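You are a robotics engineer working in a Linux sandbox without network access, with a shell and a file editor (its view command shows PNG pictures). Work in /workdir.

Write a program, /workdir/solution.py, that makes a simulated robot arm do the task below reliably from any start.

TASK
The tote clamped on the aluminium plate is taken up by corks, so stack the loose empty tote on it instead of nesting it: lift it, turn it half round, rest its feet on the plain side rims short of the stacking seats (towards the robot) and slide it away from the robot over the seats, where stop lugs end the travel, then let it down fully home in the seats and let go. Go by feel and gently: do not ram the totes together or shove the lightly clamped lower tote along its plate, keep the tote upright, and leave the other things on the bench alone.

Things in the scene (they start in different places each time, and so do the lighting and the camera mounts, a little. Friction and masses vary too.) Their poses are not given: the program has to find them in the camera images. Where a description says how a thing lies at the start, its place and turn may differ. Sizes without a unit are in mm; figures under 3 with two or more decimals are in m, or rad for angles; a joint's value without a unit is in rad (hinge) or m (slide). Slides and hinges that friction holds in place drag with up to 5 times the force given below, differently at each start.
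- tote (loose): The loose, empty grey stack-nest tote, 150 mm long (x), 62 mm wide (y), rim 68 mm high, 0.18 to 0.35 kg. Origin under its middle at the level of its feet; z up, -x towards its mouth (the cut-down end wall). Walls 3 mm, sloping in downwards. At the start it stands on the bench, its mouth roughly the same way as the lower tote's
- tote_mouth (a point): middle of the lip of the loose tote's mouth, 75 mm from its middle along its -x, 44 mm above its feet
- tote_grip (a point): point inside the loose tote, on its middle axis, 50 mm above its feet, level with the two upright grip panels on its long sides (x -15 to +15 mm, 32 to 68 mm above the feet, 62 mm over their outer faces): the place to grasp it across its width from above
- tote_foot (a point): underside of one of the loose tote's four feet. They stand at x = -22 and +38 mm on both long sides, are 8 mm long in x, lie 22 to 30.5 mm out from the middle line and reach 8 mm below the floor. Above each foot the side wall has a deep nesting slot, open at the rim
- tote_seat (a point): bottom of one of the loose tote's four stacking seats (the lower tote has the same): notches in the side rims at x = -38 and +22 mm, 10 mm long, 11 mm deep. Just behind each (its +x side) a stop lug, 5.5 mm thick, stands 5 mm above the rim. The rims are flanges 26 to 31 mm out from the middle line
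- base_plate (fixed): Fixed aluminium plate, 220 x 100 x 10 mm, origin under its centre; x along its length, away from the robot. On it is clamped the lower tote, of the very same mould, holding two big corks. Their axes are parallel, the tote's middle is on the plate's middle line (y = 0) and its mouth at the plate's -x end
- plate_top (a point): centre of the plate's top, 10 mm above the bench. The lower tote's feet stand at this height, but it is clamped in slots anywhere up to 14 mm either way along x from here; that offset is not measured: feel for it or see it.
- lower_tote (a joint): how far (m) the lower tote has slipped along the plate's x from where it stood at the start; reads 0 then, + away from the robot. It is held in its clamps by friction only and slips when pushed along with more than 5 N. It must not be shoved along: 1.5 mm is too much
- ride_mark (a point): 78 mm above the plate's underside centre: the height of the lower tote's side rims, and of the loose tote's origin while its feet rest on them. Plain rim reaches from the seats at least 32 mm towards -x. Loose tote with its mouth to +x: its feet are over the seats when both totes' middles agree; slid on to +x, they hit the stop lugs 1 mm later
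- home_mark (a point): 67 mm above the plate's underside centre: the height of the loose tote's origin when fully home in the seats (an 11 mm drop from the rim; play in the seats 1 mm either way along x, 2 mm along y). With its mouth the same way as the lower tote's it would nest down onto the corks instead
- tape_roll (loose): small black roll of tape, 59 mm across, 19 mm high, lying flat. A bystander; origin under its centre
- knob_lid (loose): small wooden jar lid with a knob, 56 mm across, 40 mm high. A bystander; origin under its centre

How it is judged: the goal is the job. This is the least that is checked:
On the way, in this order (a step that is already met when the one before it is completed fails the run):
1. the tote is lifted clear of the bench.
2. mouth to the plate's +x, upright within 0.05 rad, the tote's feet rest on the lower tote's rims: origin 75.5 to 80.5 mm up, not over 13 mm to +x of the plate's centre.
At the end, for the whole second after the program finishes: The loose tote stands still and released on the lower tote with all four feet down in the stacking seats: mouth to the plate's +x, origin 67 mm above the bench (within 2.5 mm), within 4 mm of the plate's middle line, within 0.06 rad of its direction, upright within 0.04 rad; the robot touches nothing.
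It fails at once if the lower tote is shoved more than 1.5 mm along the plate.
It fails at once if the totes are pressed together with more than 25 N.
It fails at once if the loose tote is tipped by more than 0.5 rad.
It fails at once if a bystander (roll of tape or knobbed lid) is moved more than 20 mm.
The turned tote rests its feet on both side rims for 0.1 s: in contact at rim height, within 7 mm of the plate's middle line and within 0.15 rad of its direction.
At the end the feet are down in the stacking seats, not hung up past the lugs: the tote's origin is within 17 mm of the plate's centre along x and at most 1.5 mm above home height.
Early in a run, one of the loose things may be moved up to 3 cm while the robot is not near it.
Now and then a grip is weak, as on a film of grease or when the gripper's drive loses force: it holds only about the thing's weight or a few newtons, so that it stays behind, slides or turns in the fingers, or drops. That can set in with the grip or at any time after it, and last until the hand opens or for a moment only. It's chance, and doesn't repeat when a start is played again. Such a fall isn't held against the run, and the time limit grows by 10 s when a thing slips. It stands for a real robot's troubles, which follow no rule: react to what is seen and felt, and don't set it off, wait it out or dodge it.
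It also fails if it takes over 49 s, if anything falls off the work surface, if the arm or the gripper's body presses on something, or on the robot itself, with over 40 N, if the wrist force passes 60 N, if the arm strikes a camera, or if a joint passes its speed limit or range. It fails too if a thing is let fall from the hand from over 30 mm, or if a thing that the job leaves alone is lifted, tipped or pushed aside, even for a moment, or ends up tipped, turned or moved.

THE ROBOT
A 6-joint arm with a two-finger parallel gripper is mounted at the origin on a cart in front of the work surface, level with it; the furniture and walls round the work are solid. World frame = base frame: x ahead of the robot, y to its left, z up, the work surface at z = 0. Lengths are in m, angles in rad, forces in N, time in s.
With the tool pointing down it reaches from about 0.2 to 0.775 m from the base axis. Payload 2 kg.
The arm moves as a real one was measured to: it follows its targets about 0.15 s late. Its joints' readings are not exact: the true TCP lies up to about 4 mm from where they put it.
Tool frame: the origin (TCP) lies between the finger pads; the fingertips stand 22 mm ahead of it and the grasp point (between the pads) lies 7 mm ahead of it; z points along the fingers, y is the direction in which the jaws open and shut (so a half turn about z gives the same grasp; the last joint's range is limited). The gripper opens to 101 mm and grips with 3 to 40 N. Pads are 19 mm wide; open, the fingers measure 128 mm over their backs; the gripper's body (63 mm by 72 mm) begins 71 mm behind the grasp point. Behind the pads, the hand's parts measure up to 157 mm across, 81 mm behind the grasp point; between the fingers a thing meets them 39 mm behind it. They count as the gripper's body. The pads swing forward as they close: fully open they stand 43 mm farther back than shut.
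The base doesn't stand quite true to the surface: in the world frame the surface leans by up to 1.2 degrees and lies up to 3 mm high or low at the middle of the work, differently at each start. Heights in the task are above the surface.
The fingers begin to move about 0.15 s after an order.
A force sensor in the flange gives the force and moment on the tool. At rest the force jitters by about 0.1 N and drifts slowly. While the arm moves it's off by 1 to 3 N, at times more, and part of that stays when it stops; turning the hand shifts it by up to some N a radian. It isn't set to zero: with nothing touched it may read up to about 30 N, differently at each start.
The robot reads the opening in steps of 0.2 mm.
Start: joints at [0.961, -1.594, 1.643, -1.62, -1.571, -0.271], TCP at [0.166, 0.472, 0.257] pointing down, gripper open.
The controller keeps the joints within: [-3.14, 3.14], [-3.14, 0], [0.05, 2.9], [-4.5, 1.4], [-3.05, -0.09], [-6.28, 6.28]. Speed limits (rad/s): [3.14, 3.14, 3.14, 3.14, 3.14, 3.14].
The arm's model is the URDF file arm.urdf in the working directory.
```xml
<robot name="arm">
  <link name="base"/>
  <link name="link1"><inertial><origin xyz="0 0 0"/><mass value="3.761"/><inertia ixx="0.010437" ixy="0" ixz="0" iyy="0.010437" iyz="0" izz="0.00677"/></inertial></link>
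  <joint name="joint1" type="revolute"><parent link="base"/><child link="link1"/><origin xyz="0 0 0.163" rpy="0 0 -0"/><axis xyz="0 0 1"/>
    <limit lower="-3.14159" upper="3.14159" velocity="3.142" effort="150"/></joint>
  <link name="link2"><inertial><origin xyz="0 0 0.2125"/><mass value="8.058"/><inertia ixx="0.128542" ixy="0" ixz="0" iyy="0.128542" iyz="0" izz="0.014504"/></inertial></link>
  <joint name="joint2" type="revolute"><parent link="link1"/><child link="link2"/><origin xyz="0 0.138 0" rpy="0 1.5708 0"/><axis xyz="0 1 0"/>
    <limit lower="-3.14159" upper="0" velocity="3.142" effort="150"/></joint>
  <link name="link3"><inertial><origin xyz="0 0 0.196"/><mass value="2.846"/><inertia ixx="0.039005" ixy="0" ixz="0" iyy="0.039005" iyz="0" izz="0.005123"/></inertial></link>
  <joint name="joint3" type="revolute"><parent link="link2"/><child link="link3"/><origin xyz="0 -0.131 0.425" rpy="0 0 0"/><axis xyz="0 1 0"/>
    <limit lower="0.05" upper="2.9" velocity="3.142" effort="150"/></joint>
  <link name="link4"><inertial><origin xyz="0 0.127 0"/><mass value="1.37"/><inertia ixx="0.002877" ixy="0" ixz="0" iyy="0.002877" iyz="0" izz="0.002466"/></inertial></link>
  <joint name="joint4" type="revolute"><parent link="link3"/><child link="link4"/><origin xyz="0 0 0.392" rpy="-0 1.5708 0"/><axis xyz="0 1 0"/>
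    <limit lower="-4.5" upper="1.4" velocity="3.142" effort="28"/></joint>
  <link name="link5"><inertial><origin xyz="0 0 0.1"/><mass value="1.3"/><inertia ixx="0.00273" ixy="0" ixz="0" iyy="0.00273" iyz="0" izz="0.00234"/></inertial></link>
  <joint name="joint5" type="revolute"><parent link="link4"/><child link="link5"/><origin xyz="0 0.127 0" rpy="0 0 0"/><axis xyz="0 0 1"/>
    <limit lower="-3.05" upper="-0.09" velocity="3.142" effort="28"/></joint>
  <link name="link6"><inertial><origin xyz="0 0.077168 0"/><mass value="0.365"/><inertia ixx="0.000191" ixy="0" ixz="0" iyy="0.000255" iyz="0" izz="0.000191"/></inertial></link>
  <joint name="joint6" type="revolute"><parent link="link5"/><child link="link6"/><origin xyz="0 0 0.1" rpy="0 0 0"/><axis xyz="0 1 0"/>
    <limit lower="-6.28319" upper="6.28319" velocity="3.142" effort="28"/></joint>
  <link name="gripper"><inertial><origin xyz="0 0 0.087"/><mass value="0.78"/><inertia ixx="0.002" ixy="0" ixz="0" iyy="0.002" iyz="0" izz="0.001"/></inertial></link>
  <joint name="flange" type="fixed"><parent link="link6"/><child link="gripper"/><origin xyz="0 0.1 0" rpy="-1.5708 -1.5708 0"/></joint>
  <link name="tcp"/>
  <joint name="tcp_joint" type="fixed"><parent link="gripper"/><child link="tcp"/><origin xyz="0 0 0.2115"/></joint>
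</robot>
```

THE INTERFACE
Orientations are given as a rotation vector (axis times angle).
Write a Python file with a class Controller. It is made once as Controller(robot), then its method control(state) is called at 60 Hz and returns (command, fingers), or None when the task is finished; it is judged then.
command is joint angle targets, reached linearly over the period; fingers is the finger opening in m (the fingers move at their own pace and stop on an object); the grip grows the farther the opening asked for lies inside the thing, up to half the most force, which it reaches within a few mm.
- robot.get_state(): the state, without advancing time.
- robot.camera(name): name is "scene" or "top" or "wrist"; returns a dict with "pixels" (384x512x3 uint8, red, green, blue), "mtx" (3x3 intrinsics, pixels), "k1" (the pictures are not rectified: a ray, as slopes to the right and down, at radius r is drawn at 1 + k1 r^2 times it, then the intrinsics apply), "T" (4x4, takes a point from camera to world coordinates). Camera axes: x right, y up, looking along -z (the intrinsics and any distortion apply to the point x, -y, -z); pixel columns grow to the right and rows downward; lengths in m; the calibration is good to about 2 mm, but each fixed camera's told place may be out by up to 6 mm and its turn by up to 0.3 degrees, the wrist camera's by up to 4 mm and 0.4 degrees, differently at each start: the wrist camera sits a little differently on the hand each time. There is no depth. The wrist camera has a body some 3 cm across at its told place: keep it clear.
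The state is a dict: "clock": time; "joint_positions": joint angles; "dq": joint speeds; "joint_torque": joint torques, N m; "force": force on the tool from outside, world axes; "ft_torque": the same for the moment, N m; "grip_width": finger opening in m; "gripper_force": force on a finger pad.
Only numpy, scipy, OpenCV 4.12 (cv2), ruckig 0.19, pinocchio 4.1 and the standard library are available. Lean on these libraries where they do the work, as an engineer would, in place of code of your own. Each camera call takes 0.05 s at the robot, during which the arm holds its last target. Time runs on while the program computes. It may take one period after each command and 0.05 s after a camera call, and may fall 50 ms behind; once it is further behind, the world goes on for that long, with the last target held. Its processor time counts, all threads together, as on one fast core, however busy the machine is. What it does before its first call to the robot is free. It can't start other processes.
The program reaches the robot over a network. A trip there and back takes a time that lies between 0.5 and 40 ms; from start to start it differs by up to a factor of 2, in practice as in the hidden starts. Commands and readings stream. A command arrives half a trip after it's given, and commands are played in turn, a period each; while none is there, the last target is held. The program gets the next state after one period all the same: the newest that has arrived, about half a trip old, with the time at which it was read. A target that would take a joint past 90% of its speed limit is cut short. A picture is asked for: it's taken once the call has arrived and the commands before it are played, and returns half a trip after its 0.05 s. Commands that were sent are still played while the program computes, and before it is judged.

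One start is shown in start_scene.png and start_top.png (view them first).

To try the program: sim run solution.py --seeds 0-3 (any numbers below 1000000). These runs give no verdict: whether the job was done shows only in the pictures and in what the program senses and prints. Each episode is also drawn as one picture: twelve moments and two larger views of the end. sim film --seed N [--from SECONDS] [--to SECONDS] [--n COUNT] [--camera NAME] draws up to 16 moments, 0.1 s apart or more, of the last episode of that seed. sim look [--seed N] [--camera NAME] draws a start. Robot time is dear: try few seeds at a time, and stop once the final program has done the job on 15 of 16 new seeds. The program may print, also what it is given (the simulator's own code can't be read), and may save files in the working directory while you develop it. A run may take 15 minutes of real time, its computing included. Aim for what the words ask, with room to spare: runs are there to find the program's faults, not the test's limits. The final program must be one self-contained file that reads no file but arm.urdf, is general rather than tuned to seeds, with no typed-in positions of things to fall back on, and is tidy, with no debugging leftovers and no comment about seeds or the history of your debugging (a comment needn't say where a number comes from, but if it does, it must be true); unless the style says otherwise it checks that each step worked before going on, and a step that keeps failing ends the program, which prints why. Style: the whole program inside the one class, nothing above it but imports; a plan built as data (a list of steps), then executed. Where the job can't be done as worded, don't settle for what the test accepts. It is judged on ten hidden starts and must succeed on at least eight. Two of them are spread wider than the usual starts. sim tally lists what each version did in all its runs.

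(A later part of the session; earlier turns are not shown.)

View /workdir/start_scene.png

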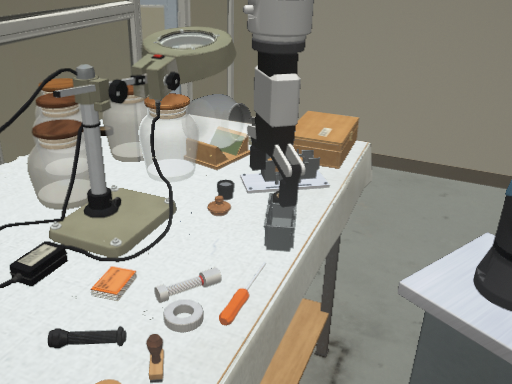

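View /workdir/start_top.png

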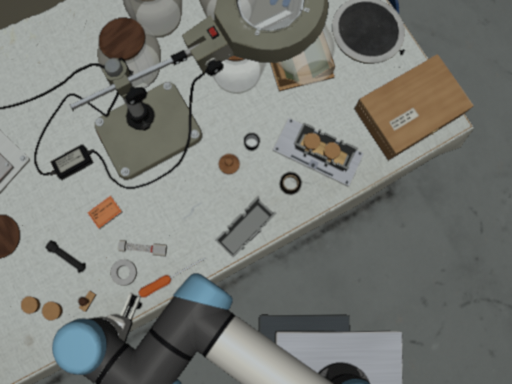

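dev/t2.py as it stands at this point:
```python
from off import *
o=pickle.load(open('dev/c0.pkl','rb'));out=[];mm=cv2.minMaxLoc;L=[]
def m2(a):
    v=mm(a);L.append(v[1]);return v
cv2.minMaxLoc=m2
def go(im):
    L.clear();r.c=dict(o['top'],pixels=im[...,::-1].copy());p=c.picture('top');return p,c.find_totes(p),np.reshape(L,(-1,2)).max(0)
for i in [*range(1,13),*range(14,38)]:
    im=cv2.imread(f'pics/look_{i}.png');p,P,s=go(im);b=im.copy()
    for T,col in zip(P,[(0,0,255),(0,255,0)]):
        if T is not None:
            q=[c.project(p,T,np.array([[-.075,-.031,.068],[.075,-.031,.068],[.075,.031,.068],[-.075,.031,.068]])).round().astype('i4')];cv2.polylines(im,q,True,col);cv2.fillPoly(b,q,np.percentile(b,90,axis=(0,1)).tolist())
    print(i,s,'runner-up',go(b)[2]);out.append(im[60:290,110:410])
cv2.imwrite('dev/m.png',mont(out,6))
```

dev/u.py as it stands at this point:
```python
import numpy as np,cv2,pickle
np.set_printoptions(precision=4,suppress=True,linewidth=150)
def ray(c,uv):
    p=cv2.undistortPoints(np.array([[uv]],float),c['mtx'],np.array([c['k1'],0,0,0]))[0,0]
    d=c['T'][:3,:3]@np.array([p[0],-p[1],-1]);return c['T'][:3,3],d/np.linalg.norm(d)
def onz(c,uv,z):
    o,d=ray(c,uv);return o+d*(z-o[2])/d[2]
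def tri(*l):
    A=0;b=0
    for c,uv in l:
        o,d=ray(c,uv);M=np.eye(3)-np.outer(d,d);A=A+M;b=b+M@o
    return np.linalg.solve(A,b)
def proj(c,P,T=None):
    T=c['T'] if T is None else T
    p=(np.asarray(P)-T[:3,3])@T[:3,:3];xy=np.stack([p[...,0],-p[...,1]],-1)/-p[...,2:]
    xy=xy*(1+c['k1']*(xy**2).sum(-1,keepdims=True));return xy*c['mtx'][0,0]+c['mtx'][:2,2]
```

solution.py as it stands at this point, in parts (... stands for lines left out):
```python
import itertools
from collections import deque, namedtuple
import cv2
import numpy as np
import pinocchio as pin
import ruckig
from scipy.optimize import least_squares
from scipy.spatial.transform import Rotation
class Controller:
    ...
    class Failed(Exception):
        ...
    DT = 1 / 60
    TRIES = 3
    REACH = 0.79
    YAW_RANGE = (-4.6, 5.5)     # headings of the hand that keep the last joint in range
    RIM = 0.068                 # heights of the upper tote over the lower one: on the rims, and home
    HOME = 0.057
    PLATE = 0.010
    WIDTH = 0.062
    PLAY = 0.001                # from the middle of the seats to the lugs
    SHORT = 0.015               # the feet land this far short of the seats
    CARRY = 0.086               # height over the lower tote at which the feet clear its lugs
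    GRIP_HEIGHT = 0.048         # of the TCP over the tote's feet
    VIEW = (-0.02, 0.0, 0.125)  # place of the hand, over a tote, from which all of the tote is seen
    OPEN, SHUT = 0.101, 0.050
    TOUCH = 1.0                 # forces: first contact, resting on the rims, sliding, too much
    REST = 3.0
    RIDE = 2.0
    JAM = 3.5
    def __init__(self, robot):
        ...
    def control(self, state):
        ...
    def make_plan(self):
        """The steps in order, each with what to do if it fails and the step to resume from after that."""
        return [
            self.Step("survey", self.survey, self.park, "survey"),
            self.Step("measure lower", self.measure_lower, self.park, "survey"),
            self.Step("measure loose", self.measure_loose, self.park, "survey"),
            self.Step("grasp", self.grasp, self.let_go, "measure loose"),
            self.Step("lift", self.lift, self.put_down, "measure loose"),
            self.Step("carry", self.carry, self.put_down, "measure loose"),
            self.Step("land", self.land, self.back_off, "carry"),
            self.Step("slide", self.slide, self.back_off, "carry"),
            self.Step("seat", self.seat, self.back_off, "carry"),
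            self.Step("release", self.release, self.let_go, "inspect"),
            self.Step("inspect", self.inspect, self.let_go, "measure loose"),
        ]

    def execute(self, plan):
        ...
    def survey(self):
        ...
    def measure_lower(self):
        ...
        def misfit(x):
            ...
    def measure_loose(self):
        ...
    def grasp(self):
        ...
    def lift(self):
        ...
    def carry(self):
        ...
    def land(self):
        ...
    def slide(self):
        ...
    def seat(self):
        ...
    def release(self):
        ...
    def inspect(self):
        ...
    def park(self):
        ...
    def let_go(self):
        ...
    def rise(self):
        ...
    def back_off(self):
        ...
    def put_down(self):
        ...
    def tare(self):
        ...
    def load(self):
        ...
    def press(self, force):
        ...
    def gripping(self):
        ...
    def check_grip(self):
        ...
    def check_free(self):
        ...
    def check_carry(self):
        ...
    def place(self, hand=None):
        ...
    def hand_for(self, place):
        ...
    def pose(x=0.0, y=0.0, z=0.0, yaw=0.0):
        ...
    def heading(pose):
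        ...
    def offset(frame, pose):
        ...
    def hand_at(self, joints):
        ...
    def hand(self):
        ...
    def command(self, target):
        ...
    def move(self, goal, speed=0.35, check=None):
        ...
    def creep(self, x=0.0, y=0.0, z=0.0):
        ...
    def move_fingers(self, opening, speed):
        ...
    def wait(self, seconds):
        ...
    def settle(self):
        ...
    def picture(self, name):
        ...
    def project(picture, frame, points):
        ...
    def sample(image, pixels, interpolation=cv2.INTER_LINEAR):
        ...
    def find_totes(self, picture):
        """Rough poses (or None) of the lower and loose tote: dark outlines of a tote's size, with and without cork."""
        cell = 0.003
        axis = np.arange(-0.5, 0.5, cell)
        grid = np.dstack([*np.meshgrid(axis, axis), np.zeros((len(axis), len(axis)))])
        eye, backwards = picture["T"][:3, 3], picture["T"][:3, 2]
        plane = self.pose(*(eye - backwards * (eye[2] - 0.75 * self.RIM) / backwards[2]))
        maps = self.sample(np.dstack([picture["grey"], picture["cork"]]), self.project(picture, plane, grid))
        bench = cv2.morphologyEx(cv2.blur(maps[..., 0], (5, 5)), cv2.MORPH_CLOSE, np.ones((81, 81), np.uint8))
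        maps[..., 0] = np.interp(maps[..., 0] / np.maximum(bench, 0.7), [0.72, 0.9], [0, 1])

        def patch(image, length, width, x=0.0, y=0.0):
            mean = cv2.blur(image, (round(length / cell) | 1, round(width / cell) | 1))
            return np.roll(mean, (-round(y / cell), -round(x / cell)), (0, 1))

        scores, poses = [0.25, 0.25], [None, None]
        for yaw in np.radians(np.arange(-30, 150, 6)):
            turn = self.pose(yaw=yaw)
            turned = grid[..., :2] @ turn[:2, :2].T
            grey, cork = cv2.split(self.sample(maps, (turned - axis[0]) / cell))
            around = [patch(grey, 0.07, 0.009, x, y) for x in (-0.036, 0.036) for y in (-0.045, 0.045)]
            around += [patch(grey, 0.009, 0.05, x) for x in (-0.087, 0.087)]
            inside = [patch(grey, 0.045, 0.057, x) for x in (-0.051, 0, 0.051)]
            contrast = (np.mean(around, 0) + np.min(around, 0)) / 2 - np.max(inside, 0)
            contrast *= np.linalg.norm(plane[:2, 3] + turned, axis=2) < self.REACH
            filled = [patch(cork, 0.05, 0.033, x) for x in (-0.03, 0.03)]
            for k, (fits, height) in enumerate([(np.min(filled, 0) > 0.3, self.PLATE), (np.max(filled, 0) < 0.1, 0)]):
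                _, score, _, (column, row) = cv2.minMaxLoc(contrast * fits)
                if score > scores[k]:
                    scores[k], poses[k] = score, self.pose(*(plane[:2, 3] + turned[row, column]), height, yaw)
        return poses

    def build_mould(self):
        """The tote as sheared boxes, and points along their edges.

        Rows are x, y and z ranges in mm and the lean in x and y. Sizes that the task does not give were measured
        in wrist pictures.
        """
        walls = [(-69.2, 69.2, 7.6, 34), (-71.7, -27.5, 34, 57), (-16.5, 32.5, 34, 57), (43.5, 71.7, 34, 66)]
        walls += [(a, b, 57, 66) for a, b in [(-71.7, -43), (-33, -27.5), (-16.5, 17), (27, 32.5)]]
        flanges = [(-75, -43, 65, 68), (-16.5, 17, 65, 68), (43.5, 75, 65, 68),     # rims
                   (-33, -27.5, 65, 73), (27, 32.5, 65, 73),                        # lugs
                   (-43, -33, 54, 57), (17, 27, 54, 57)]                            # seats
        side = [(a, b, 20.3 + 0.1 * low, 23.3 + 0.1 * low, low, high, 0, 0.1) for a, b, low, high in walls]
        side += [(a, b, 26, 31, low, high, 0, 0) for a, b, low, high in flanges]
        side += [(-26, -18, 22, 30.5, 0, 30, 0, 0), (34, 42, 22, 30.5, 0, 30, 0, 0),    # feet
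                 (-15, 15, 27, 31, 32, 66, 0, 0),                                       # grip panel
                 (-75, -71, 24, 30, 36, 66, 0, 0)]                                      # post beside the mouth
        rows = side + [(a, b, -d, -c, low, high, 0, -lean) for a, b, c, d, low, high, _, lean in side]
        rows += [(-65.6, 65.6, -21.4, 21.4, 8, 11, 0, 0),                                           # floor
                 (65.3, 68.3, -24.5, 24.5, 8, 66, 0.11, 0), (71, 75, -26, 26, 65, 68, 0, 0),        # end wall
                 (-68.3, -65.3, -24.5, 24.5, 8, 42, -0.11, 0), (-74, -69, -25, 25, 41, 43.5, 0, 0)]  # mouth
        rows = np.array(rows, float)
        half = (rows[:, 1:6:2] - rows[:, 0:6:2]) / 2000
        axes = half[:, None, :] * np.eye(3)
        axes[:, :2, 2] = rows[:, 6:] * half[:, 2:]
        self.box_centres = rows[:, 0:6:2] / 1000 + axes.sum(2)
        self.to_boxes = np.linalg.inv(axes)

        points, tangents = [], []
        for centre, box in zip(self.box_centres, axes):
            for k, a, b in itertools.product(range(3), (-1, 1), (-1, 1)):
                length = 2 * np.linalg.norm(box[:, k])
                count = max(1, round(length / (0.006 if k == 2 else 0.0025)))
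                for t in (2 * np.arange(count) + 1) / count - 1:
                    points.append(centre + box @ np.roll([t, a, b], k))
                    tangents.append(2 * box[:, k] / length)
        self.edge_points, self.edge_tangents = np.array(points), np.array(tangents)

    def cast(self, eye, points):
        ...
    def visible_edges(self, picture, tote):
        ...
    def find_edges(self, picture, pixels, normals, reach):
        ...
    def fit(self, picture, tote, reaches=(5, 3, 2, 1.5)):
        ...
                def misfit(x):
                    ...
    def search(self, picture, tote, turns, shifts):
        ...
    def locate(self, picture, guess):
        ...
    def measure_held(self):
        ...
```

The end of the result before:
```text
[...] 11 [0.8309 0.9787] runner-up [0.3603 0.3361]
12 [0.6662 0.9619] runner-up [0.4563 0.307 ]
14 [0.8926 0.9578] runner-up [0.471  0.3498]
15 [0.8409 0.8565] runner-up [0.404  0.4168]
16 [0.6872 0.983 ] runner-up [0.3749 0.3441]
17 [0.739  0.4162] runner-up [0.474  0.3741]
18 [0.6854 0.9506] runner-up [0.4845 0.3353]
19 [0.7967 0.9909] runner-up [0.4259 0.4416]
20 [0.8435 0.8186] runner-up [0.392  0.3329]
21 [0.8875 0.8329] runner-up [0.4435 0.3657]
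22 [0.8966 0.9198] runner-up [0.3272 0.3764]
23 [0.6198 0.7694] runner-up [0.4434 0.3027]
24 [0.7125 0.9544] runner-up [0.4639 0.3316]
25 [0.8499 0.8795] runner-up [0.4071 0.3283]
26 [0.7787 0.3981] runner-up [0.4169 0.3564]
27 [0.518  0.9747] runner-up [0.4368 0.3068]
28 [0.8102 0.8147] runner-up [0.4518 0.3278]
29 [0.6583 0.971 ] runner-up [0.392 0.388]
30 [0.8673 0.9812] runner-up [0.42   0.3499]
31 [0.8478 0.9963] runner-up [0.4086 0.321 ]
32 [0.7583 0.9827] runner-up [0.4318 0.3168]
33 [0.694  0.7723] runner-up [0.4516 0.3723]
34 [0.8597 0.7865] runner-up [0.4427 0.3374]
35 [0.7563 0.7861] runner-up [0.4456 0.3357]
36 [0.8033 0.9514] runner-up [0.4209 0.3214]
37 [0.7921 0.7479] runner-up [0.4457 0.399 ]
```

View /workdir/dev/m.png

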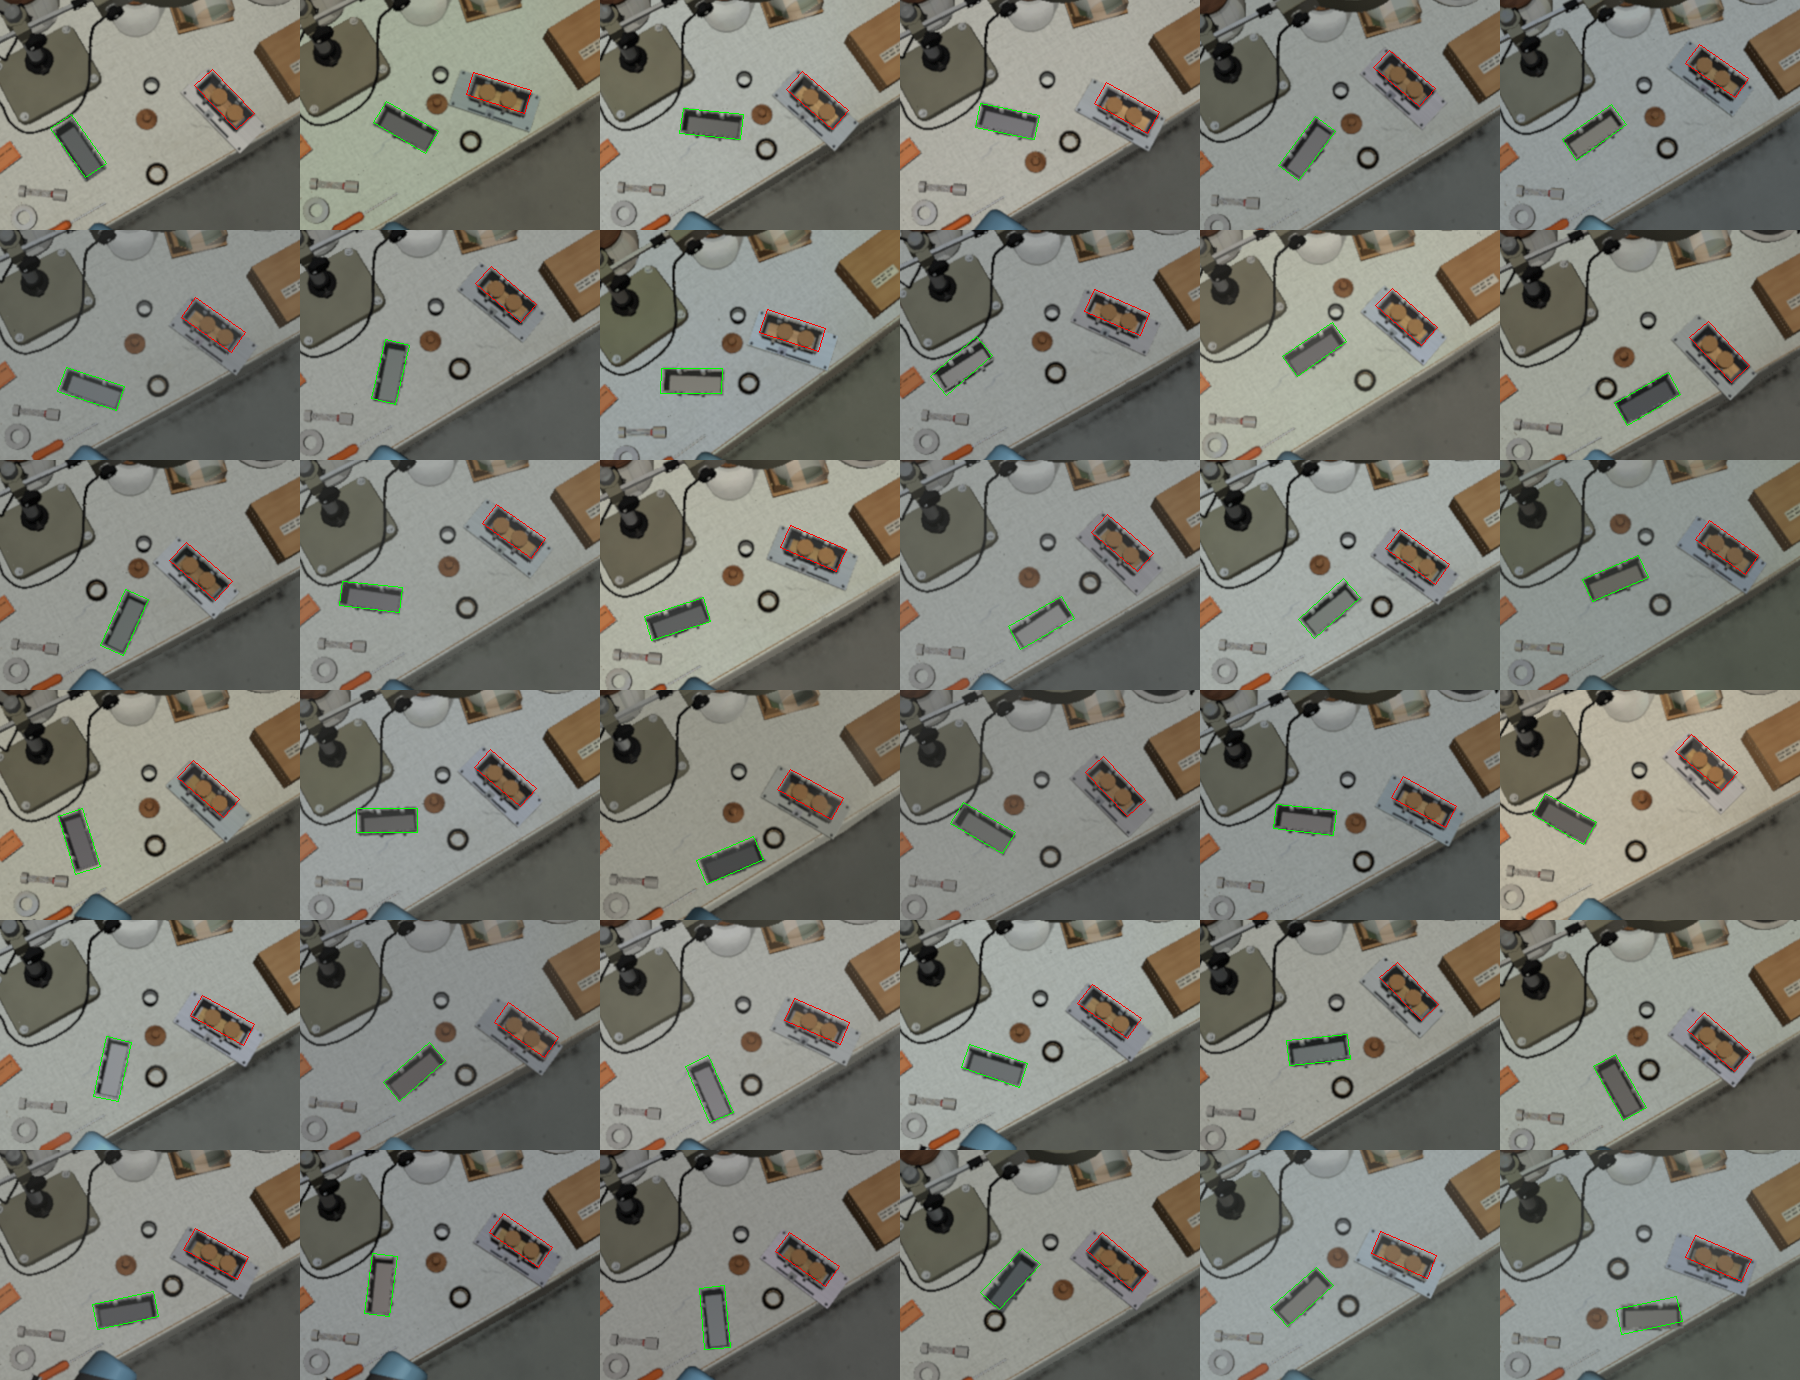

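```bash
cd /workdir; python3 - <<'E'
s=open('solution.py').read()
a=s.index("        maps = self.sample(");b=s.index("    def build_mould")
s=s[:a]+'''        grey, cork = (self.sample(picture[name], self.project(picture, plane, grid)) for name in ("grey", "cork"))
        bench = cv2.morphologyEx(cv2.blur(grey, (5, 5)), cv2.MORPH_CLOSE, np.ones((81, 81), np.uint8))
        bare = np.interp(grey / np.maximum(bench, 0.7), [0.72, 0.9], [0, 1])
        maps = np.dstack([grey, bare, cork]).astype(np.float32)

        def patch(image, length, width, x=0.0, y=0.0):
            mean = cv2.blur(image, (round(length / cell) | 1, round(width / cell) | 1))
            return np.roll(mean, (-round(y / cell), -round(x / cell)), (0, 1))

        def edge(slope, *where):
            return cv2.dilate(patch(np.maximum(slope, 0) ** 4, *where), np.ones((3, 3), np.uint8))

        scores, poses = [0.8, 0.6], [None, None]
        for yaw in np.radians(np.arange(-30, 150, 5)):
            turned = grid[..., :2] @ self.pose(yaw=yaw)[:2, :2].T
            grey, bare, cork = cv2.split(self.sample(maps, (turned - axis[0]) / cell))
            slope = np.array(np.gradient(grey))
            slope_y, slope_x = slope / (np.hypot(*slope) + 0.005)
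            sides, ends = list(itertools.product((-0.036, 0.036), (-1, 1))), (-1, 1)
            outline = [edge(side * slope_y, 0.07, 0, x, side * 0.033) for x, side in sides]
            outline += [edge(end * slope_x, 0, 0.05, end * 0.075) for end in ends]
            around = [patch(bare, 0.07, 0.009, x, side * 0.045) for x, side in sides]
            around += [patch(bare, 0.009, 0.05, end * 0.087) for end in ends]
            inside = [patch(bare, 0.045, 0.057, x) for x in (-0.051, 0, 0.051)]
            shape = (np.mean(around, 0) + np.min(around, 0)) / 2 - np.max(inside, 0) + np.mean(outline, 0)
            filled = [patch(cork, 0.05, 0.033, x) for x in (-0.03, 0.03)]
            in_reach = np.linalg.norm(plane[:2, 3] + turned, axis=2) < self.REACH
            kinds = [((shape + np.min(filled, 0)) * (np.min(filled, 0) > 0.3), self.PLATE),
                     (shape * (np.max(filled, 0) < 0.1), 0)]
            for k, (likeness, height) in enumerate(kinds):
                _, score, _, (column, row) = cv2.minMaxLoc(likeness * in_reach)
                if score > scores[k]:
                    scores[k], poses[k] = score, self.pose(*(plane[:2, 3] + turned[row, column]), height, yaw)
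        return poses

'''+s[b:]
open('solution.py','w').write(s)
E
OPENBLAS_NUM_THREADS=1 python3 dev/t2.py
cat > dev/wrap.txt <<'E'

import pickle,time,os
np.set_printoptions(precision=2,suppress=True,linewidth=160)
Base=Controller
class Controller(Base):
    def __init__(s,r):
        s.log=[];s.ims=[];s.cur='';s.fits=[];super().__init__(r)
        s.tag='%d'%(len(os.listdir('dev/logs')))+'_%d'%(abs(s.state['force'][0])*1000);print('log',s.tag)
    def make_plan(s):
        def w(st):
            def f():
                s.cur=st.name;n=len(s.log)
                try: yield from st.action()
                finally:
                    k=[1e3]*6;m=''
                    if s.held is not None: m=f"held {s.offset(np.eye(4),s.held)*k} "
                    if st.name in('land','slide','seat') and len(s.log)>n+14: m=f"place {s.place()*k} load {s.load()} peak {np.abs([l['load'][:3] for l in s.log[n+14:]]).max(0)}"
                    if st.name=='measure lower': m=f"mount {s.offset(np.eye(4),s.mount_error)*k} lower {s.offset(np.eye(4),s.lower)}"
                    if st.name=='measure loose': m=f"{s.offset(np.eye(4),s.loose)}"
                    if st.name=='inspect': m=f"{s.offset(s.lower,s.loose@s.pose(yaw=np.pi))*k}"
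                    print('%.1f'%s.state['clock'],st.name,np.array(s.fits),m);s.fits=[]
            return st._replace(action=f)
        return [w(x) for x in super().make_plan()]
    def fit(s,*a,**k):
        o=super().fit(*a,**k);s.fits.append(o[1]);s.ims[-1].setdefault('fits',[]).append((a[1],*o));return o
    def picture(s,n):
        p=super().picture(n);s.ims.append(dict({k:p[k] for k in('pixels','mtx','k1','T')},step=s.cur,hand=s.hand(),t=s.state['clock']));return p
    def control(s,st):
        o=super().control(st)
        s.log.append(dict(st,step=s.cur,hand=s.hand(),load=s.load() if s.lower is not None else None,place=s.place() if s.held is not None else None,cmd=s.place(s.target) if s.held is not None else None))
        if o is None: pickle.dump((s.ims,s.log),open(f'dev/logs/{s.tag}.pkl','wb'))
        return o
E
mkdir -p dev/logs; cat > dev/run.sh <<'E'
cd /workdir; cat solution.py dev/wrap.txt $2 > dev/logged.py; sim run dev/logged.py --seeds $1
E
bash dev/run.sh 0;  bash dev/run.sh 24
```

```text
1 [2.6155 1.6131] runner-up [2.0036 0.7282]
2 [2.3057 1.7587] runner-up [1.9895 0.7983]
3 [2.4071 1.7434] runner-up [2.0232 0.7812]
4 [2.3057 1.6705] runner-up [1.9475 0.8121]
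5 [2.5573 1.7198] runner-up [2.011  0.8876]
6 [2.365  1.5798] runner-up [2.0437 0.7354]
7 [2.372  1.6598] runner-up [2.0254 0.781 ]
8 [2.4493 1.7373] runner-up [2.0027 0.9197]
9 [2.4842 1.5878] runner-up [2.0288 0.6926]
10 [2.4008 1.0999] runner-up [2.0968 0.7681]
11 [2.4942 1.7457] runner-up [1.9019 0.6942]
12 [2.3679 1.7572] runner-up [2.0317 0.6491]
14 [2.6045 1.7672] runner-up [2.064  0.7347]
15 [2.5328 1.6105] runner-up [1.8503 0.8831]
16 [2.3563 1.7614] runner-up [1.9716 0.7605]
17 [2.2707 1.1149] runner-up [2.0676 0.6995]
18 [2.391  1.6905] runner-up [2.0767 0.7844]
19 [2.4398 1.7436] runner-up [2.0111 0.8414]
20 [2.4516 1.5878] runner-up [1.9477 0.6735]
21 [2.6109 1.5684] runner-up [2.0429 0.69  ]
22 [2.439  1.7427] runner-up [1.7357 0.7493]
23 [2.3108 1.5078] runner-up [1.9798 0.7958]
24 [2.4141 1.6964] runner-up [2.0568 0.8993]
25 [2.5047 1.6319] runner-up [1.9569 0.6404]
26 [2.5052 1.0933] runner-up [2.0348 0.8775]
27 [2.1633 1.7485] runner-up [1.9956 0.6768]
28 [2.4913 1.649 ] runner-up [2.0175 0.7137]
29 [2.327  1.7309] runner-up [1.9914 0.7879]
30 [2.5755 1.7392] runner-up [2.0073 0.7177]
31 [2.5612 1.8557] runner-up [2.0063 0.7415]
32 [2.4739 1.7646] runner-up [2.0449 0.7156]
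33 [2.3892 1.4845] runner-up [2.0596 0.6366]
34 [2.5512 1.5947] runner-up [2.0116 0.6949]
35 [2.4872 1.4916] runner-up [2.0314 0.7381]
36 [2.4484 1.6878] runner-up [2.0019 0.8552]
37 [2.2161 1.3923] runner-up [2.0309 0.8089]
seed 0: ran (29.14 s, 0.88 s of it while the program computed)
  peaks (forces smoothed over 0.04 s; joint_speed as a share of its limit): {'wrist_N': 4.15, 'joint_speed': 0.68}
  printed:
    log 0_3512
    0.0 survey [] 
    4.8 measure lower [0.93 0.37 0.91 0.59] mount [-1.63  2.96  1.31  0.27 -1.59 -1.25] lower [0.58 0.04 0.01 0.01 0.   0.75]
    8.9 measure loose [0.   0.95 0.68 0.95] [0.46 0.39 0.   0.02 0.01 0.6 ]
    11.2 grasp [] held [ -0.12  -0.02 -48.2    0.03   0.39  -0.04] 
    12.9 lift [0.89] held [ -0.2   -0.16 -48.41  -0.83  -0.5   -0.9 ] 
    16.6 carry [0.89] held [ -0.15  -0.14 -48.35  -0.27  -0.86  -0.49] 
    18.6 land [0.86] place [-15.04   0.03  67.91  -0.6    0.41  -0.52] load [-0.81  0.35  3.68  0.24  0.17  0.02] peak [1.6  1.04 6.  ]
    23.4 slide [] place [ 0.38  0.15 66.67 -0.09  0.81 -0.54] load [ 0.06 -0.07 -0.1   0.    0.   -0.  ] peak [2.08 0.71 2.84]
    25.5 seat [0.82] place [ 0.29  0.08 56.96  0.2   0.25 -0.29] load [-1.14  1.13  4.82  0.41  0.32  0.03] peak [1.09 1.05 4.66]
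    27.4 release [] 
    27.8 inspect [0.95] [-0.06  0.03 57.2   0.65 -4.67  1.16]
    27.8 s: the tote is stacked
seed 0 drawn, picture: /workdir/pics/film_3_0.png
1 run
seed 24: ran (31.0 s, 1.07 s of it while the program computed)
  peaks (forces smoothed over 0.04 s; joint_speed as a share of its limit): {'wrist_N': 3.78, 'joint_speed': 0.75}
  printed:
    log 1_1051
    0.0 survey [] 
    5.1 measure lower [0.48 0.94 0.56 0.45 0.92 0.61] mount [ 2.31 -1.55 -0.68 -0.74 -1.82 -0.14] lower [ 0.55  0.05  0.    0.01 -0.01  1.  ]
    11.8 measure loose [0.   0.62 0.93 0.96] [ 0.43  0.29 -0.   -0.   -0.02  2.92]
    14.1 grasp [] held [  0.06   0.07 -48.14   0.2   -0.24  -0.03] 
    15.9 lift [0.88] held [ -0.23   0.16 -48.58   2.54   1.31   0.56] 
    18.5 carry [0.86] held [ -0.19   0.13 -48.57   1.94   1.16   0.51] 
    20.6 land [0.86] place [-14.98  -0.02  67.85  -0.06  -0.34   0.02] load [-0.65  0.54  3.58  0.05  0.03 -0.01] peak [1.24 1.61 5.79]
    25.4 slide [] place [ 0.37  0.2  66.7   0.7  -0.01 -0.01] load [-0.15  0.04 -0.07  0.01  0.01  0.  ] peak [2.33 0.76 3.  ]
    27.4 seat [0.84] place [ 0.36  0.   56.87 -0.14 -0.5  -0.01] load [-0.69  1.34  4.63  0.23  0.11 -0.01] peak [0.69 1.27 4.41]
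    29.3 release [] 
    29.6 inspect [0.95] [-0.07  0.07 57.49 -2.56  2.11  0.73]
    29.6 s: the tote is stacked
seed 24 drawn, picture: /workdir/pics/film_4_24.png
1 run
```

View /workdir/pics/film_3_0.png

```bash
cd /workdir; cat > dev/tr.py <<'E'
from u import *;import sys,glob
np.set_printoptions(precision=2)
ims,log=pickle.load(open(glob.glob(f'/workdir/dev/logs/{sys.argv[1]}_*')[0],'rb'));n=int(sys.argv[4])
L=[l for l in log if float(sys.argv[2])<l['clock']<float(sys.argv[3])]
for i in range(0,len(L),n):
    l=L[i];w=np.mean([x['load'] for x in L[i:i+n]],0)
    print('%.2f'%l['clock'],l['step'],*([l['place'][:3]*1e3,l['cmd'][:3]*1e3] if l['place'] is not None else []),w[:3],(w[3:]*1e3).round(),'%.1f %.1f'%(l['grip_width']*1e3,l['gripper_force']))
E
python3 dev/tr.py 0 16.8 26.3 6; python3 dev/tr.py 1 19.5 23.5 8
```

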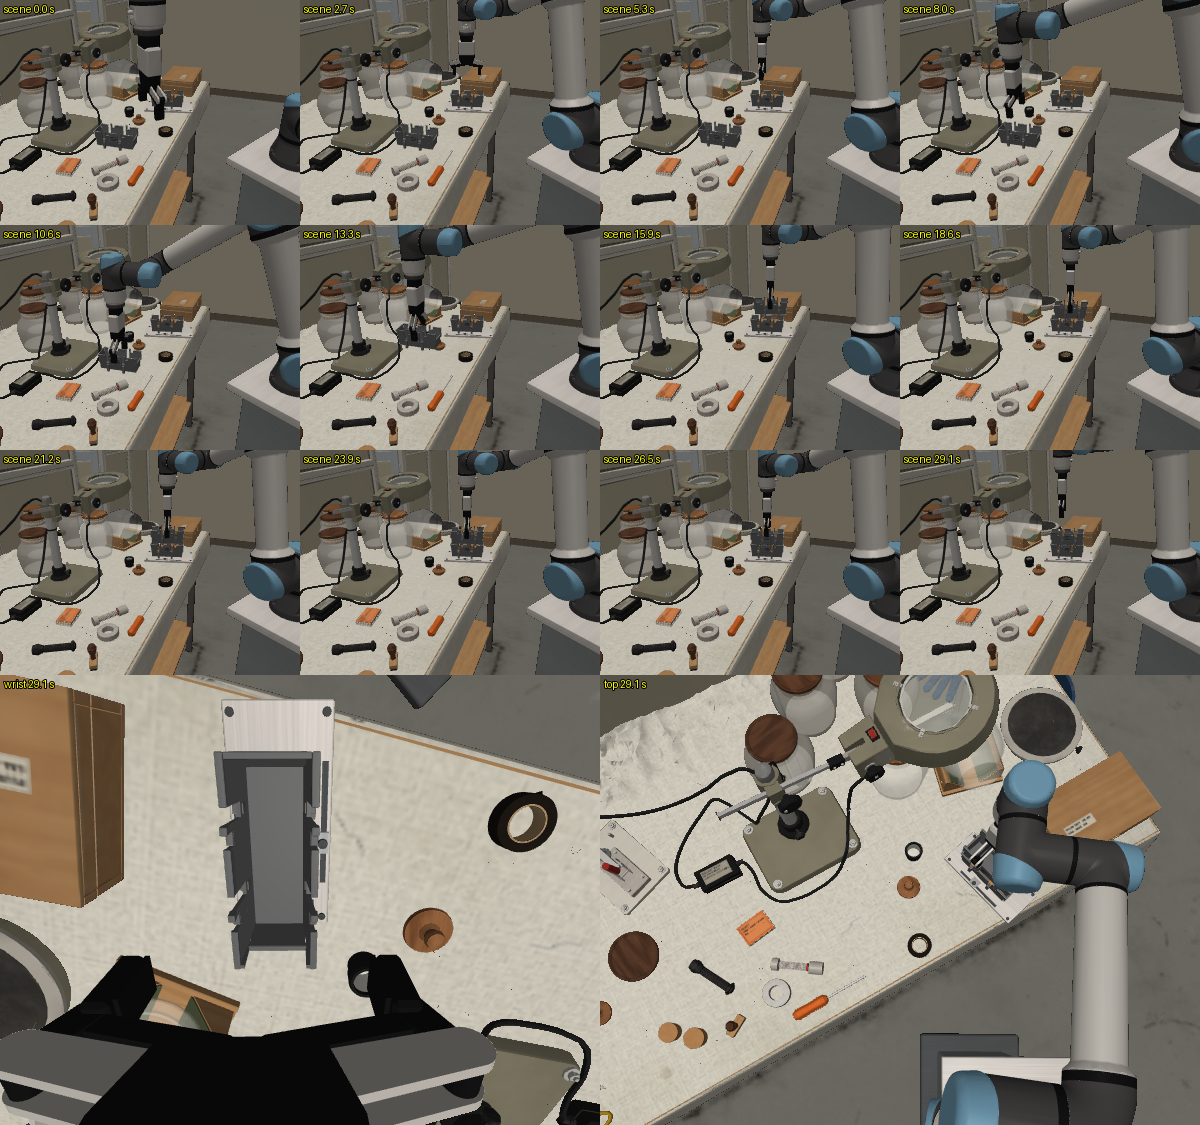

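```text
16.82 land [-15.13   0.17  70.86] [-15.03   0.02  71.09] [-2.2  -0.1  -0.39] [33. 64.  7.] 61.7 22.8
16.92 land [-15.14   0.15  70.86] [-15.03   0.02  70.79] [ 0.02 -0.09  0.05] [ 1. -1.  3.] 61.7 22.8
17.02 land [-15.13   0.15  70.76] [-15.03   0.02  70.49] [ 0.01 -0.12  0.11] [ 1.  1. -1.] 61.7 22.8
17.12 land [-15.13   0.16  70.51] [-15.03   0.02  70.19] [-0.01 -0.05  0.19] [-0.  1.  1.] 61.7 22.8
17.22 land [-15.12   0.19  70.21] [-15.03   0.02  69.89] [-0.1  -0.05  0.06] [1. 1. 2.] 61.7 22.8
17.32 land [-15.13   0.18  69.93] [-15.03   0.02  69.59] [-0.08 -0.19 -0.08] [-2.  2. -1.] 61.7 22.8
17.42 land [-15.13   0.17  69.63] [-15.03   0.02  69.29] [-0.28 -0.29 -0.11] [-7.  8. -1.] 61.7 22.8
17.52 land [-15.14   0.15  69.34] [-15.03   0.02  68.99] [-0.34 -0.3  -0.38] [-8. 14. -3.] 61.7 22.8
17.62 land [-15.13   0.17  69.03] [-15.03   0.02  68.69] [-0.44 -0.23 -0.5 ] [-4. 12. -1.] 61.7 22.8
17.72 land [-15.13   0.16  68.73] [-15.03   0.02  68.39] [-0.39  0.04 -0.42] [ 3. 15. -2.] 61.7 22.8
17.82 land [-15.13   0.16  68.44] [-15.03   0.02  68.09] [-0.3   0.09 -0.34] [ 9. 12. -2.] 61.7 22.8
17.92 land [-15.12   0.17  68.13] [-15.03   0.02  67.79] [-0.32  0.15  0.37] [50. 46.  2.] 61.7 22.8
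18.02 land [-15.1    0.14  67.94] [-15.03   0.02  67.58] [-1.03  0.69  3.5 ] [315. 253.  23.] 61.7 23.0
18.12 land [-15.06   0.04  67.86] [-15.03   0.02  67.61] [-1.37  0.97  5.58] [482. 362.  28.] 61.7 23.2
18.22 land [-15.04   0.01  67.83] [-15.03   0.02  67.69] [-1.53  1.02  5.91] [520. 383.  29.] 61.7 23.3
18.32 land [-15.02   0.01  67.87] [-15.03   0.02  67.78] [-1.37  0.81  5.35] [467. 345.  27.] 61.7 23.3
18.42 land [-15.02   0.01  67.89] [-15.03   0.02  67.84] [-1.16  0.64  4.53] [366. 266.  27.] 61.7 23.3
18.52 land [-15.01   0.03  67.91] [-15.03   0.02  67.88] [-0.9   0.37  3.88] [274. 192.  18.] 61.7 23.2
18.62 slide [-15.03   0.03  67.91] [-14.8    0.02  67.92] [-0.76  0.26  3.28] [209. 145.  18.] 61.7 23.1
18.72 slide [-14.97   0.07  67.94] [-14.1    0.02  67.96] [-1.04  0.32  3.25] [211. 263.  22.] 61.7 23.1
18.82 slide [-14.66   0.02  67.96] [-13.4    0.02  67.99] [-1.01 -0.02  2.74] [ 76. 284.  11.] 61.7 23.0
18.92 slide [-14.07   0.01  67.96] [-12.7    0.02  68.01] [-0.91 -0.47  2.3 ] [ 20. 249.  10.] 61.7 23.0
19.02 slide [-13.4    0.02  67.97] [-12.     0.02  68.02] [-1.04 -0.64  2.15] [ 10. 236.   8.] 61.7 23.0
19.12 slide [-12.71   0.02  67.98] [-11.3    0.02  68.02] [-0.78 -0.52  2.22] [ 20. 223.  10.] 61.7 23.0
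19.22 slide [-12.02   0.02  67.98] [-10.6    0.02  68.03] [-0.78 -0.13  2.21] [ 26. 220.   6.] 61.7 23.0
19.32 slide [-11.32   0.03  67.99] [-9.9   0.02 68.04] [-1.06 -0.1   1.82] [ 32. 225.   4.] 61.7 23.0
19.42 slide [-10.61   0.02  67.99] [-9.2   0.02 68.03] [-1.05 -0.1   1.96] [ 31. 224.   4.] 61.7 23.0
19.52 slide [-9.92  0.02 67.98] [-8.5   0.02 68.03] [-0.79 -0.22  2.08] [ 29. 223.   5.] 61.7 23.0
19.62 slide [-9.21  0.02 67.99] [-7.8   0.02 68.03] [-0.5  -0.11  2.3 ] [ 27. 220.   9.] 61.7 23.0
19.72 slide [-8.51  0.01 68.  ] [-7.1   0.02 68.04] [-0.7  -0.13  2.42] [ 24. 227.   5.] 61.7 23.0
19.82 slide [-7.82  0.03 67.98] [-6.4   0.02 68.06] [-0.84 -0.15  2.27] [ 26. 222.   4.] 61.7 23.0
19.92 slide [-7.12  0.04 68.  ] [-5.7   0.02 68.06] [-0.87 -0.15  2.17] [ 20. 213.   7.] 61.7 23.0
20.02 slide [-6.41  0.04 68.01] [-5.    0.02 68.07] [-0.7  -0.1   2.02] [ 23. 202.   1.] 61.7 23.0
20.12 slide [-5.71  0.04 68.01] [-4.3   0.02 68.07] [-0.64 -0.07  2.12] [ 24. 192.   1.] 61.7 23.0
20.22 slide [-5.01  0.05 68.01] [-3.6   0.02 68.07] [-0.73 -0.12  1.93] [ 23. 192.   3.] 61.7 23.0
20.32 slide [-4.31  0.04 68.01] [-2.97  0.02 68.07] [-0.83 -0.24  1.93] [ 12. 198.   2.] 61.7 23.0
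20.42 slide [-3.64  0.05 67.99] [-2.47  0.02 68.07] [-0.8  -0.42  1.79] [  5. 196.   3.] 61.7 23.0
20.52 slide [-3.05  0.05 67.99] [-2.08  0.02 68.06] [-0.65 -0.52  1.64] [ -0. 193.   3.] 61.7 22.9
20.62 slide [-2.56  0.04 68.01] [-1.79  0.02 68.05] [-0.5  -0.55  1.56] [ -7. 185.   1.] 61.7 22.9
20.72 slide [-2.18  0.05 67.98] [-1.58  0.02 68.03] [-0.52 -0.4   1.6 ] [ -4. 185.   5.] 61.7 22.9
20.82 slide [-1.9   0.05 67.97] [-1.43  0.02 68.02] [-0.66 -0.38  1.76] [ -2. 188.   6.] 61.7 22.9
20.92 slide [-1.69  0.05 67.93] [-1.28  0.02 68.02] [-0.67 -0.29  1.54] [ -1. 186.  -0.] 61.7 22.9
21.02 slide [-1.51  0.07 67.93] [-1.13  0.02 68.  ] [-0.69 -0.26  1.59] [ -1. 184.   2.] 61.7 22.9
21.12 slide [-1.35  0.05 67.94] [-0.98  0.02 67.99] [-0.55 -0.2   1.41] [ -7. 172.   2.] 61.7 22.9
21.22 slide [-1.21  0.06 67.9 ] [-0.83  0.02 67.97] [-0.43 -0.27  1.39] [-11. 154.   2.] 61.7 22.9
21.32 slide [-1.07  0.08 67.86] [-0.68  0.02 67.95] [-0.26 -0.16  0.91] [-18.  92.   1.] 61.7 22.9
21.42 slide [-0.87  0.12 67.82] [-0.53  0.02 67.91] [ 0.24 -0.14  0.01] [-10. -77.  -3.] 61.7 22.8
21.52 slide [-0.75  0.16 67.72] [-0.38  0.02 67.85] [ 0.09  0.   -0.1 ] [ 3. -7.  1.] 61.7 22.8
21.62 slide [-0.62  0.16 67.68] [-0.23  0.02 67.79] [ 0.17 -0.14 -0.28] [ 1. -4.  4.] 61.7 22.8
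21.72 slide [-0.46  0.18 67.61] [-0.08  0.02 67.72] [ 0.27 -0.08 -0.3 ] [ 3. -8.  2.] 61.7 22.8
21.82 slide [-0.32  0.16 67.55] [ 0.07  0.02 67.65] [ 0.29 -0.14 -0.08] [ -0. -12.   1.] 61.7 22.8
21.92 slide [-0.16  0.16 67.49] [ 0.22  0.02 67.59] [ 0.11 -0.07  0.01] [-0. -9.  5.] 61.7 22.8
22.02 slide [-0.01  0.16 67.41] [ 0.37  0.02 67.53] [ 0.14 -0.07  0.02] [ 3. -3.  2.] 61.7 22.8
22.12 slide [ 0.12  0.16 67.34] [ 0.52  0.02 67.47] [ 0.06 -0.03 -0.08] [0. 0. 3.] 61.7 22.8
22.22 slide [ 0.29  0.17 67.29] [ 0.67  0.02 67.41] [ 0.06 -0.   -0.15] [ 3. -5.  1.] 61.7 22.8
22.32 slide [ 0.44  0.17 67.25] [ 0.82  0.02 67.34] [ 0.23  0.1  -0.11] [ 4. -6.  3.] 61.7 22.8
22.42 slide [ 0.58  0.17 67.17] [ 0.97  0.02 67.28] [ 0.18  0.01 -0.09] [ 4. -9.  3.] 61.7 22.8
22.52 slide [ 0.73  0.15 67.1 ] [ 1.12  0.02 67.22] [ 0.16 -0.02 -0.17] [ 1. -8.  3.] 61.7 22.8
22.62 slide [ 0.89  0.16 67.05] [ 1.27  0.02 67.15] [ 0.04 -0.08 -0.18] [ 0. -4.  3.] 61.7 22.8
22.72 slide [ 1.03  0.16 66.98] [ 1.42  0.02 67.09] [ 0.13 -0.08 -0.25] [ 3. -8.  2.] 61.7 22.8
22.82 slide [ 1.18  0.16 66.91] [ 1.57  0.02 67.02] [ 0.14 -0.07 -0.17] [ 4. 78. -2.] 61.7 22.8
22.92 slide [ 1.27  0.16 66.84] [ 1.72  0.02 66.95] [-0.69 -0.02  0.06] [  8. 296. -11.] 61.7 22.8
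23.02 slide [ 1.32  0.13 66.77] [ 1.87  0.02 66.9 ] [-1.52 -0.02  0.44] [ 21. 532. -10.] 61.7 22.8
23.12 slide [ 1.38  0.12 66.68] [ 1.32  0.02 66.89] [-1.97 -0.08  0.52] [ 24. 724.  -4.] 61.7 22.8
23.22 slide [ 1.28  0.07 66.64] [ 0.36  0.02 66.89] [-1.01 -0.16  0.16] [-23. 371.  -1.] 61.7 22.8
23.32 slide [ 0.87  0.15 66.65] [ 0.35  0.02 66.89] [ 0.15 -0.11 -0.1 ] [ 2. -0.  3.] 61.7 22.8
23.42 slide [ 0.45  0.17 66.66] [ 0.35  0.02 66.89] [ 0.08 -0.11 -0.12] [ 2.  2. -1.] 61.7 22.8
23.52 seat [ 0.31  0.17 66.65] [ 0.35  0.02 66.22] [ 0.2  -0.08 -0.1 ] [-0. -5. -0.] 61.7 22.8
23.62 seat [ 0.27  0.14 66.45] [ 0.35  0.02 65.42] [-0.09 -0.18 -0.12] [-5.  3. -0.] 61.7 22.8
23.72 seat [ 0.26  0.15 65.85] [ 0.35  0.02 64.62] [-0.2  -0.06  0.05] [-2.  6.  2.] 61.7 22.8
23.82 seat [ 0.25  0.17 65.08] [ 0.35  0.02 63.82] [ 0.02 -0.24 -0.15] [-0. -0.  0.] 61.7 22.8
23.92 seat [ 0.25  0.16 64.3 ] [ 0.35  0.02 63.02] [ 0.04 -0.21 -0.31] [ 2. -3.  1.] 61.7 22.8
24.02 seat [ 0.26  0.17 63.51] [ 0.35  0.02 62.22] [-0.03 -0.15 -0.49] [-4. -4.  3.] 61.7 22.8
24.12 seat [ 0.24  0.17 62.69] [ 0.35  0.02 61.42] [ 0.15 -0.31 -0.26] [-3. -7.  3.] 61.7 22.8
24.22 seat [ 0.25  0.16 61.9 ] [ 0.35  0.02 60.62] [ 0.26 -0.46 -0.04] [-11.  -5.   5.] 61.7 22.8
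24.32 seat [ 0.26  0.17 61.11] [ 0.35  0.02 59.91] [ 0.06 -0.55 -0.01] [-16.  -0.   6.] 61.7 22.8
24.42 seat [ 0.25  0.17 60.34] [ 0.35  0.01 59.34] [-0.15 -0.52  0.06] [-13.   5.   1.] 61.7 22.8
24.52 seat [ 0.25  0.16 59.65] [ 0.35  0.01 58.9 ] [-0.09 -0.24  0.06] [-2.  3.  1.] 61.7 22.8
24.62 seat [ 0.24  0.17 59.1 ] [ 0.35  0.01 58.58] [0.08 0.08 0.11] [ 0. -1.  0.] 61.7 22.8
24.72 seat [ 0.23  0.16 58.68] [ 0.35  0.01 58.32] [-0.19  0.24  0.08] [ 9. -2.  2.] 61.7 22.8
24.82 seat [ 0.25  0.17 58.35] [ 0.35  0.01 58.07] [-0.07  0.27  0.11] [6. 1. 1.] 61.7 22.8
24.92 seat [ 0.24  0.17 58.07] [ 0.35  0.01 57.82] [-0.05  0.16  0.1 ] [ 5.  2. -1.] 61.7 22.8
25.02 seat [ 0.24  0.16 57.82] [ 0.35  0.01 57.57] [-0.    0.08  0.06] [0. 4. 1.] 61.7 22.8
25.12 seat [ 0.24  0.16 57.56] [ 0.35  0.01 57.32] [-0.1  -0.   -0.09] [ 5. -4.  0.] 61.7 22.8
25.22 seat [ 0.25  0.16 57.32] [ 0.35  0.01 57.07] [-0.13 -0.14 -0.02] [7. 5. 1.] 61.7 22.8
25.32 seat [ 0.26  0.15 57.1 ] [ 0.35  0.01 56.82] [-0.59  0.41  1.69] [153. 125.   8.] 61.7 22.8
25.42 seat [ 0.3   0.08 57.02] [ 0.34  0.02 56.8 ] [-0.98  0.81  3.97] [345. 265.  22.] 61.7 23.1
25.52 seat [ 0.33  0.06 56.97] [ 0.32  0.04 56.84] [-1.16  1.    4.84] [406. 309.  24.] 61.7 23.2
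25.70 release [ 0.28  0.08 56.96] [ 0.27  0.06 56.83] [-1.15  0.89  4.85] [383. 288.  25.] 61.7 23.2
25.80 release [ 0.27  0.08 56.94] [ 0.27  0.06 56.83] [-1.17  0.84  4.81] [372. 280.  23.] 61.7 23.2
25.90 release [ 0.28  0.07 56.97] [ 0.27  0.06 56.83] [-1.11  0.86  4.83] [371. 275.  25.] 61.7 23.2
26.00 release [ 0.27  0.07 56.97] [ 0.27  0.06 56.83] [-0.88  0.67  4.24] [296. 223.  17.] 61.7 23.2
26.10 release [ 0.25  0.1  56.84] [ 0.27  0.06 56.83] [-0.24  0.02  2.48] [12. 27.  4.] 63.5 0.0
26.20 release [ 0.26  0.06 56.83] [ 0.27  0.06 56.83] [-0.2  -0.04  2.55] [ 4. 23. -4.] 67.9 0.0
19.52 land [-15.06   0.21  69.23] [-14.99   0.    68.87] [-0.21  0.21  0.17] [-0. -1.  4.] 61.7 23.0
19.65 land [-15.07   0.2   68.84] [-14.99   0.    68.47] [-0.29  0.02  0.24] [-1. -6. -0.] 61.7 23.0
19.78 land [-15.07   0.2   68.43] [-14.99   0.    68.07] [-0.54  0.19  0.13] [ 0. -1.  1.] 61.7 23.0
19.92 land [-15.06   0.21  68.03] [-14.99   0.    67.67] [-0.78  0.5   1.91] [93. 69.  7.] 61.7 23.0
20.05 land [-15.01   0.05  67.85] [-14.99   0.    67.61] [-0.97  1.05  4.6 ] [190. 103.  -8.] 61.7 23.3
20.18 land [-14.98  -0.02  67.79] [-14.99   0.    67.68] [-1.18  1.57  5.74] [354. 188.  -2.] 61.7 23.5
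20.32 land [-14.98  -0.03  67.8 ] [-14.99   0.    67.79] [-1.03  1.26  5.1 ] [266. 142. -10.] 61.7 23.5
20.45 land [-14.97  -0.02  67.83] [-14.99   0.    67.87] [-0.71  0.65  3.87] [ 81.  49. -10.] 61.7 23.4
20.58 slide [-14.98  -0.02  67.86] [-14.64   0.    67.91] [-0.64  0.39  3.12] [-1. 24. -4.] 61.7 23.3
20.72 slide [-14.89  -0.    67.89] [-13.7    0.    67.96] [-1.22  0.2   3.  ] [-34. 243. -17.] 61.7 23.2
20.85 slide [-14.27  -0.    67.9 ] [-12.77   0.    67.99] [-1.4  -0.    2.57] [-74. 231. -24.] 61.7 23.2
20.98 slide [-13.37   0.01  67.92] [-11.84   0.    68.01] [-1.36 -0.01  2.33] [-67. 212. -21.] 61.7 23.2
21.12 slide [-12.45   0.02  67.94] [-10.9    0.    68.03] [-1.15  0.2   1.92] [-58. 204. -13.] 61.7 23.2
21.25 slide [-11.51   0.03  67.94] [-9.97  0.   68.02] [-1.35  0.18  1.64] [-52. 205. -11.] 61.7 23.2
21.38 slide [-10.58   0.03  67.95] [-9.04  0.   68.01] [-1.47  0.35  1.8 ] [-50. 213. -10.] 61.7 23.2
21.52 slide [-9.65  0.01 67.96] [-8.1  0.  68. ] [-1.45  0.21  2.05] [-54. 220. -15.] 61.7 23.1
21.65 slide [-8.72  0.02 67.94] [-7.17  0.   68.  ] [-1.53  0.4   2.06] [-57. 224. -11.] 61.7 23.1
21.78 slide [-7.78  0.02 67.94] [-6.24  0.   68.01] [-1.3   0.51  2.12] [-58. 218. -12.] 61.7 23.1
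21.92 slide [-6.85  0.03 67.94] [-5.3   0.   68.01] [-1.27  0.4   2.25] [-59. 216. -10.] 61.7 23.1
22.05 slide [-5.91  0.02 67.93] [-4.37  0.   68.02] [-1.05  0.05  2.21] [-57. 201. -13.] 61.7 23.2
22.18 slide [-4.99  0.03 67.93] [-3.44  0.   68.03] [-0.62  0.3   2.25] [-57. 185. -13.] 61.7 23.2
22.32 slide [-4.05  0.04 67.93] [-2.64  0.   68.04] [-0.66  0.23  1.94] [-55. 173. -10.] 61.7 23.1
22.45 slide [-3.17  0.06 67.93] [-2.06  0.   68.03] [-0.71  0.48  1.77] [-46. 160.  -4.] 61.7 23.1
22.58 slide [-2.5   0.07 67.91] [-1.67  0.   68.02] [-0.55  0.55  1.64] [-43. 152.   2.] 61.7 23.1
22.72 slide [-2.01  0.07 67.9 ] [-1.42  0.   68.01] [-0.57  0.44  1.48] [-44. 155.  -2.] 61.7 23.1
22.85 slide [-1.65  0.08 67.9 ] [-1.22  0.   67.99] [-0.51  0.52  1.4 ] [-35. 140.  12.] 61.7 23.1
22.98 slide [-1.43  0.08 67.88] [-1.02  0.   67.96] [-0.51  0.62  1.43] [-28. 156.  10.] 61.7 23.1
23.12 slide [-1.23  0.08 67.86] [-0.82  0.   67.94] [-0.44  0.42  1.35] [-26. 150.  10.] 61.7 23.1
23.25 slide [-1.02  0.1  67.8 ] [-0.62  0.   67.91] [0.08 0.26 0.38] [-16. -29.  17.] 61.7 23.0
23.38 slide [-0.81  0.2  67.67] [-0.42  0.   67.84] [-0.08  0.41  0.05] [ 0.  0. 11.] 61.7 23.0
```

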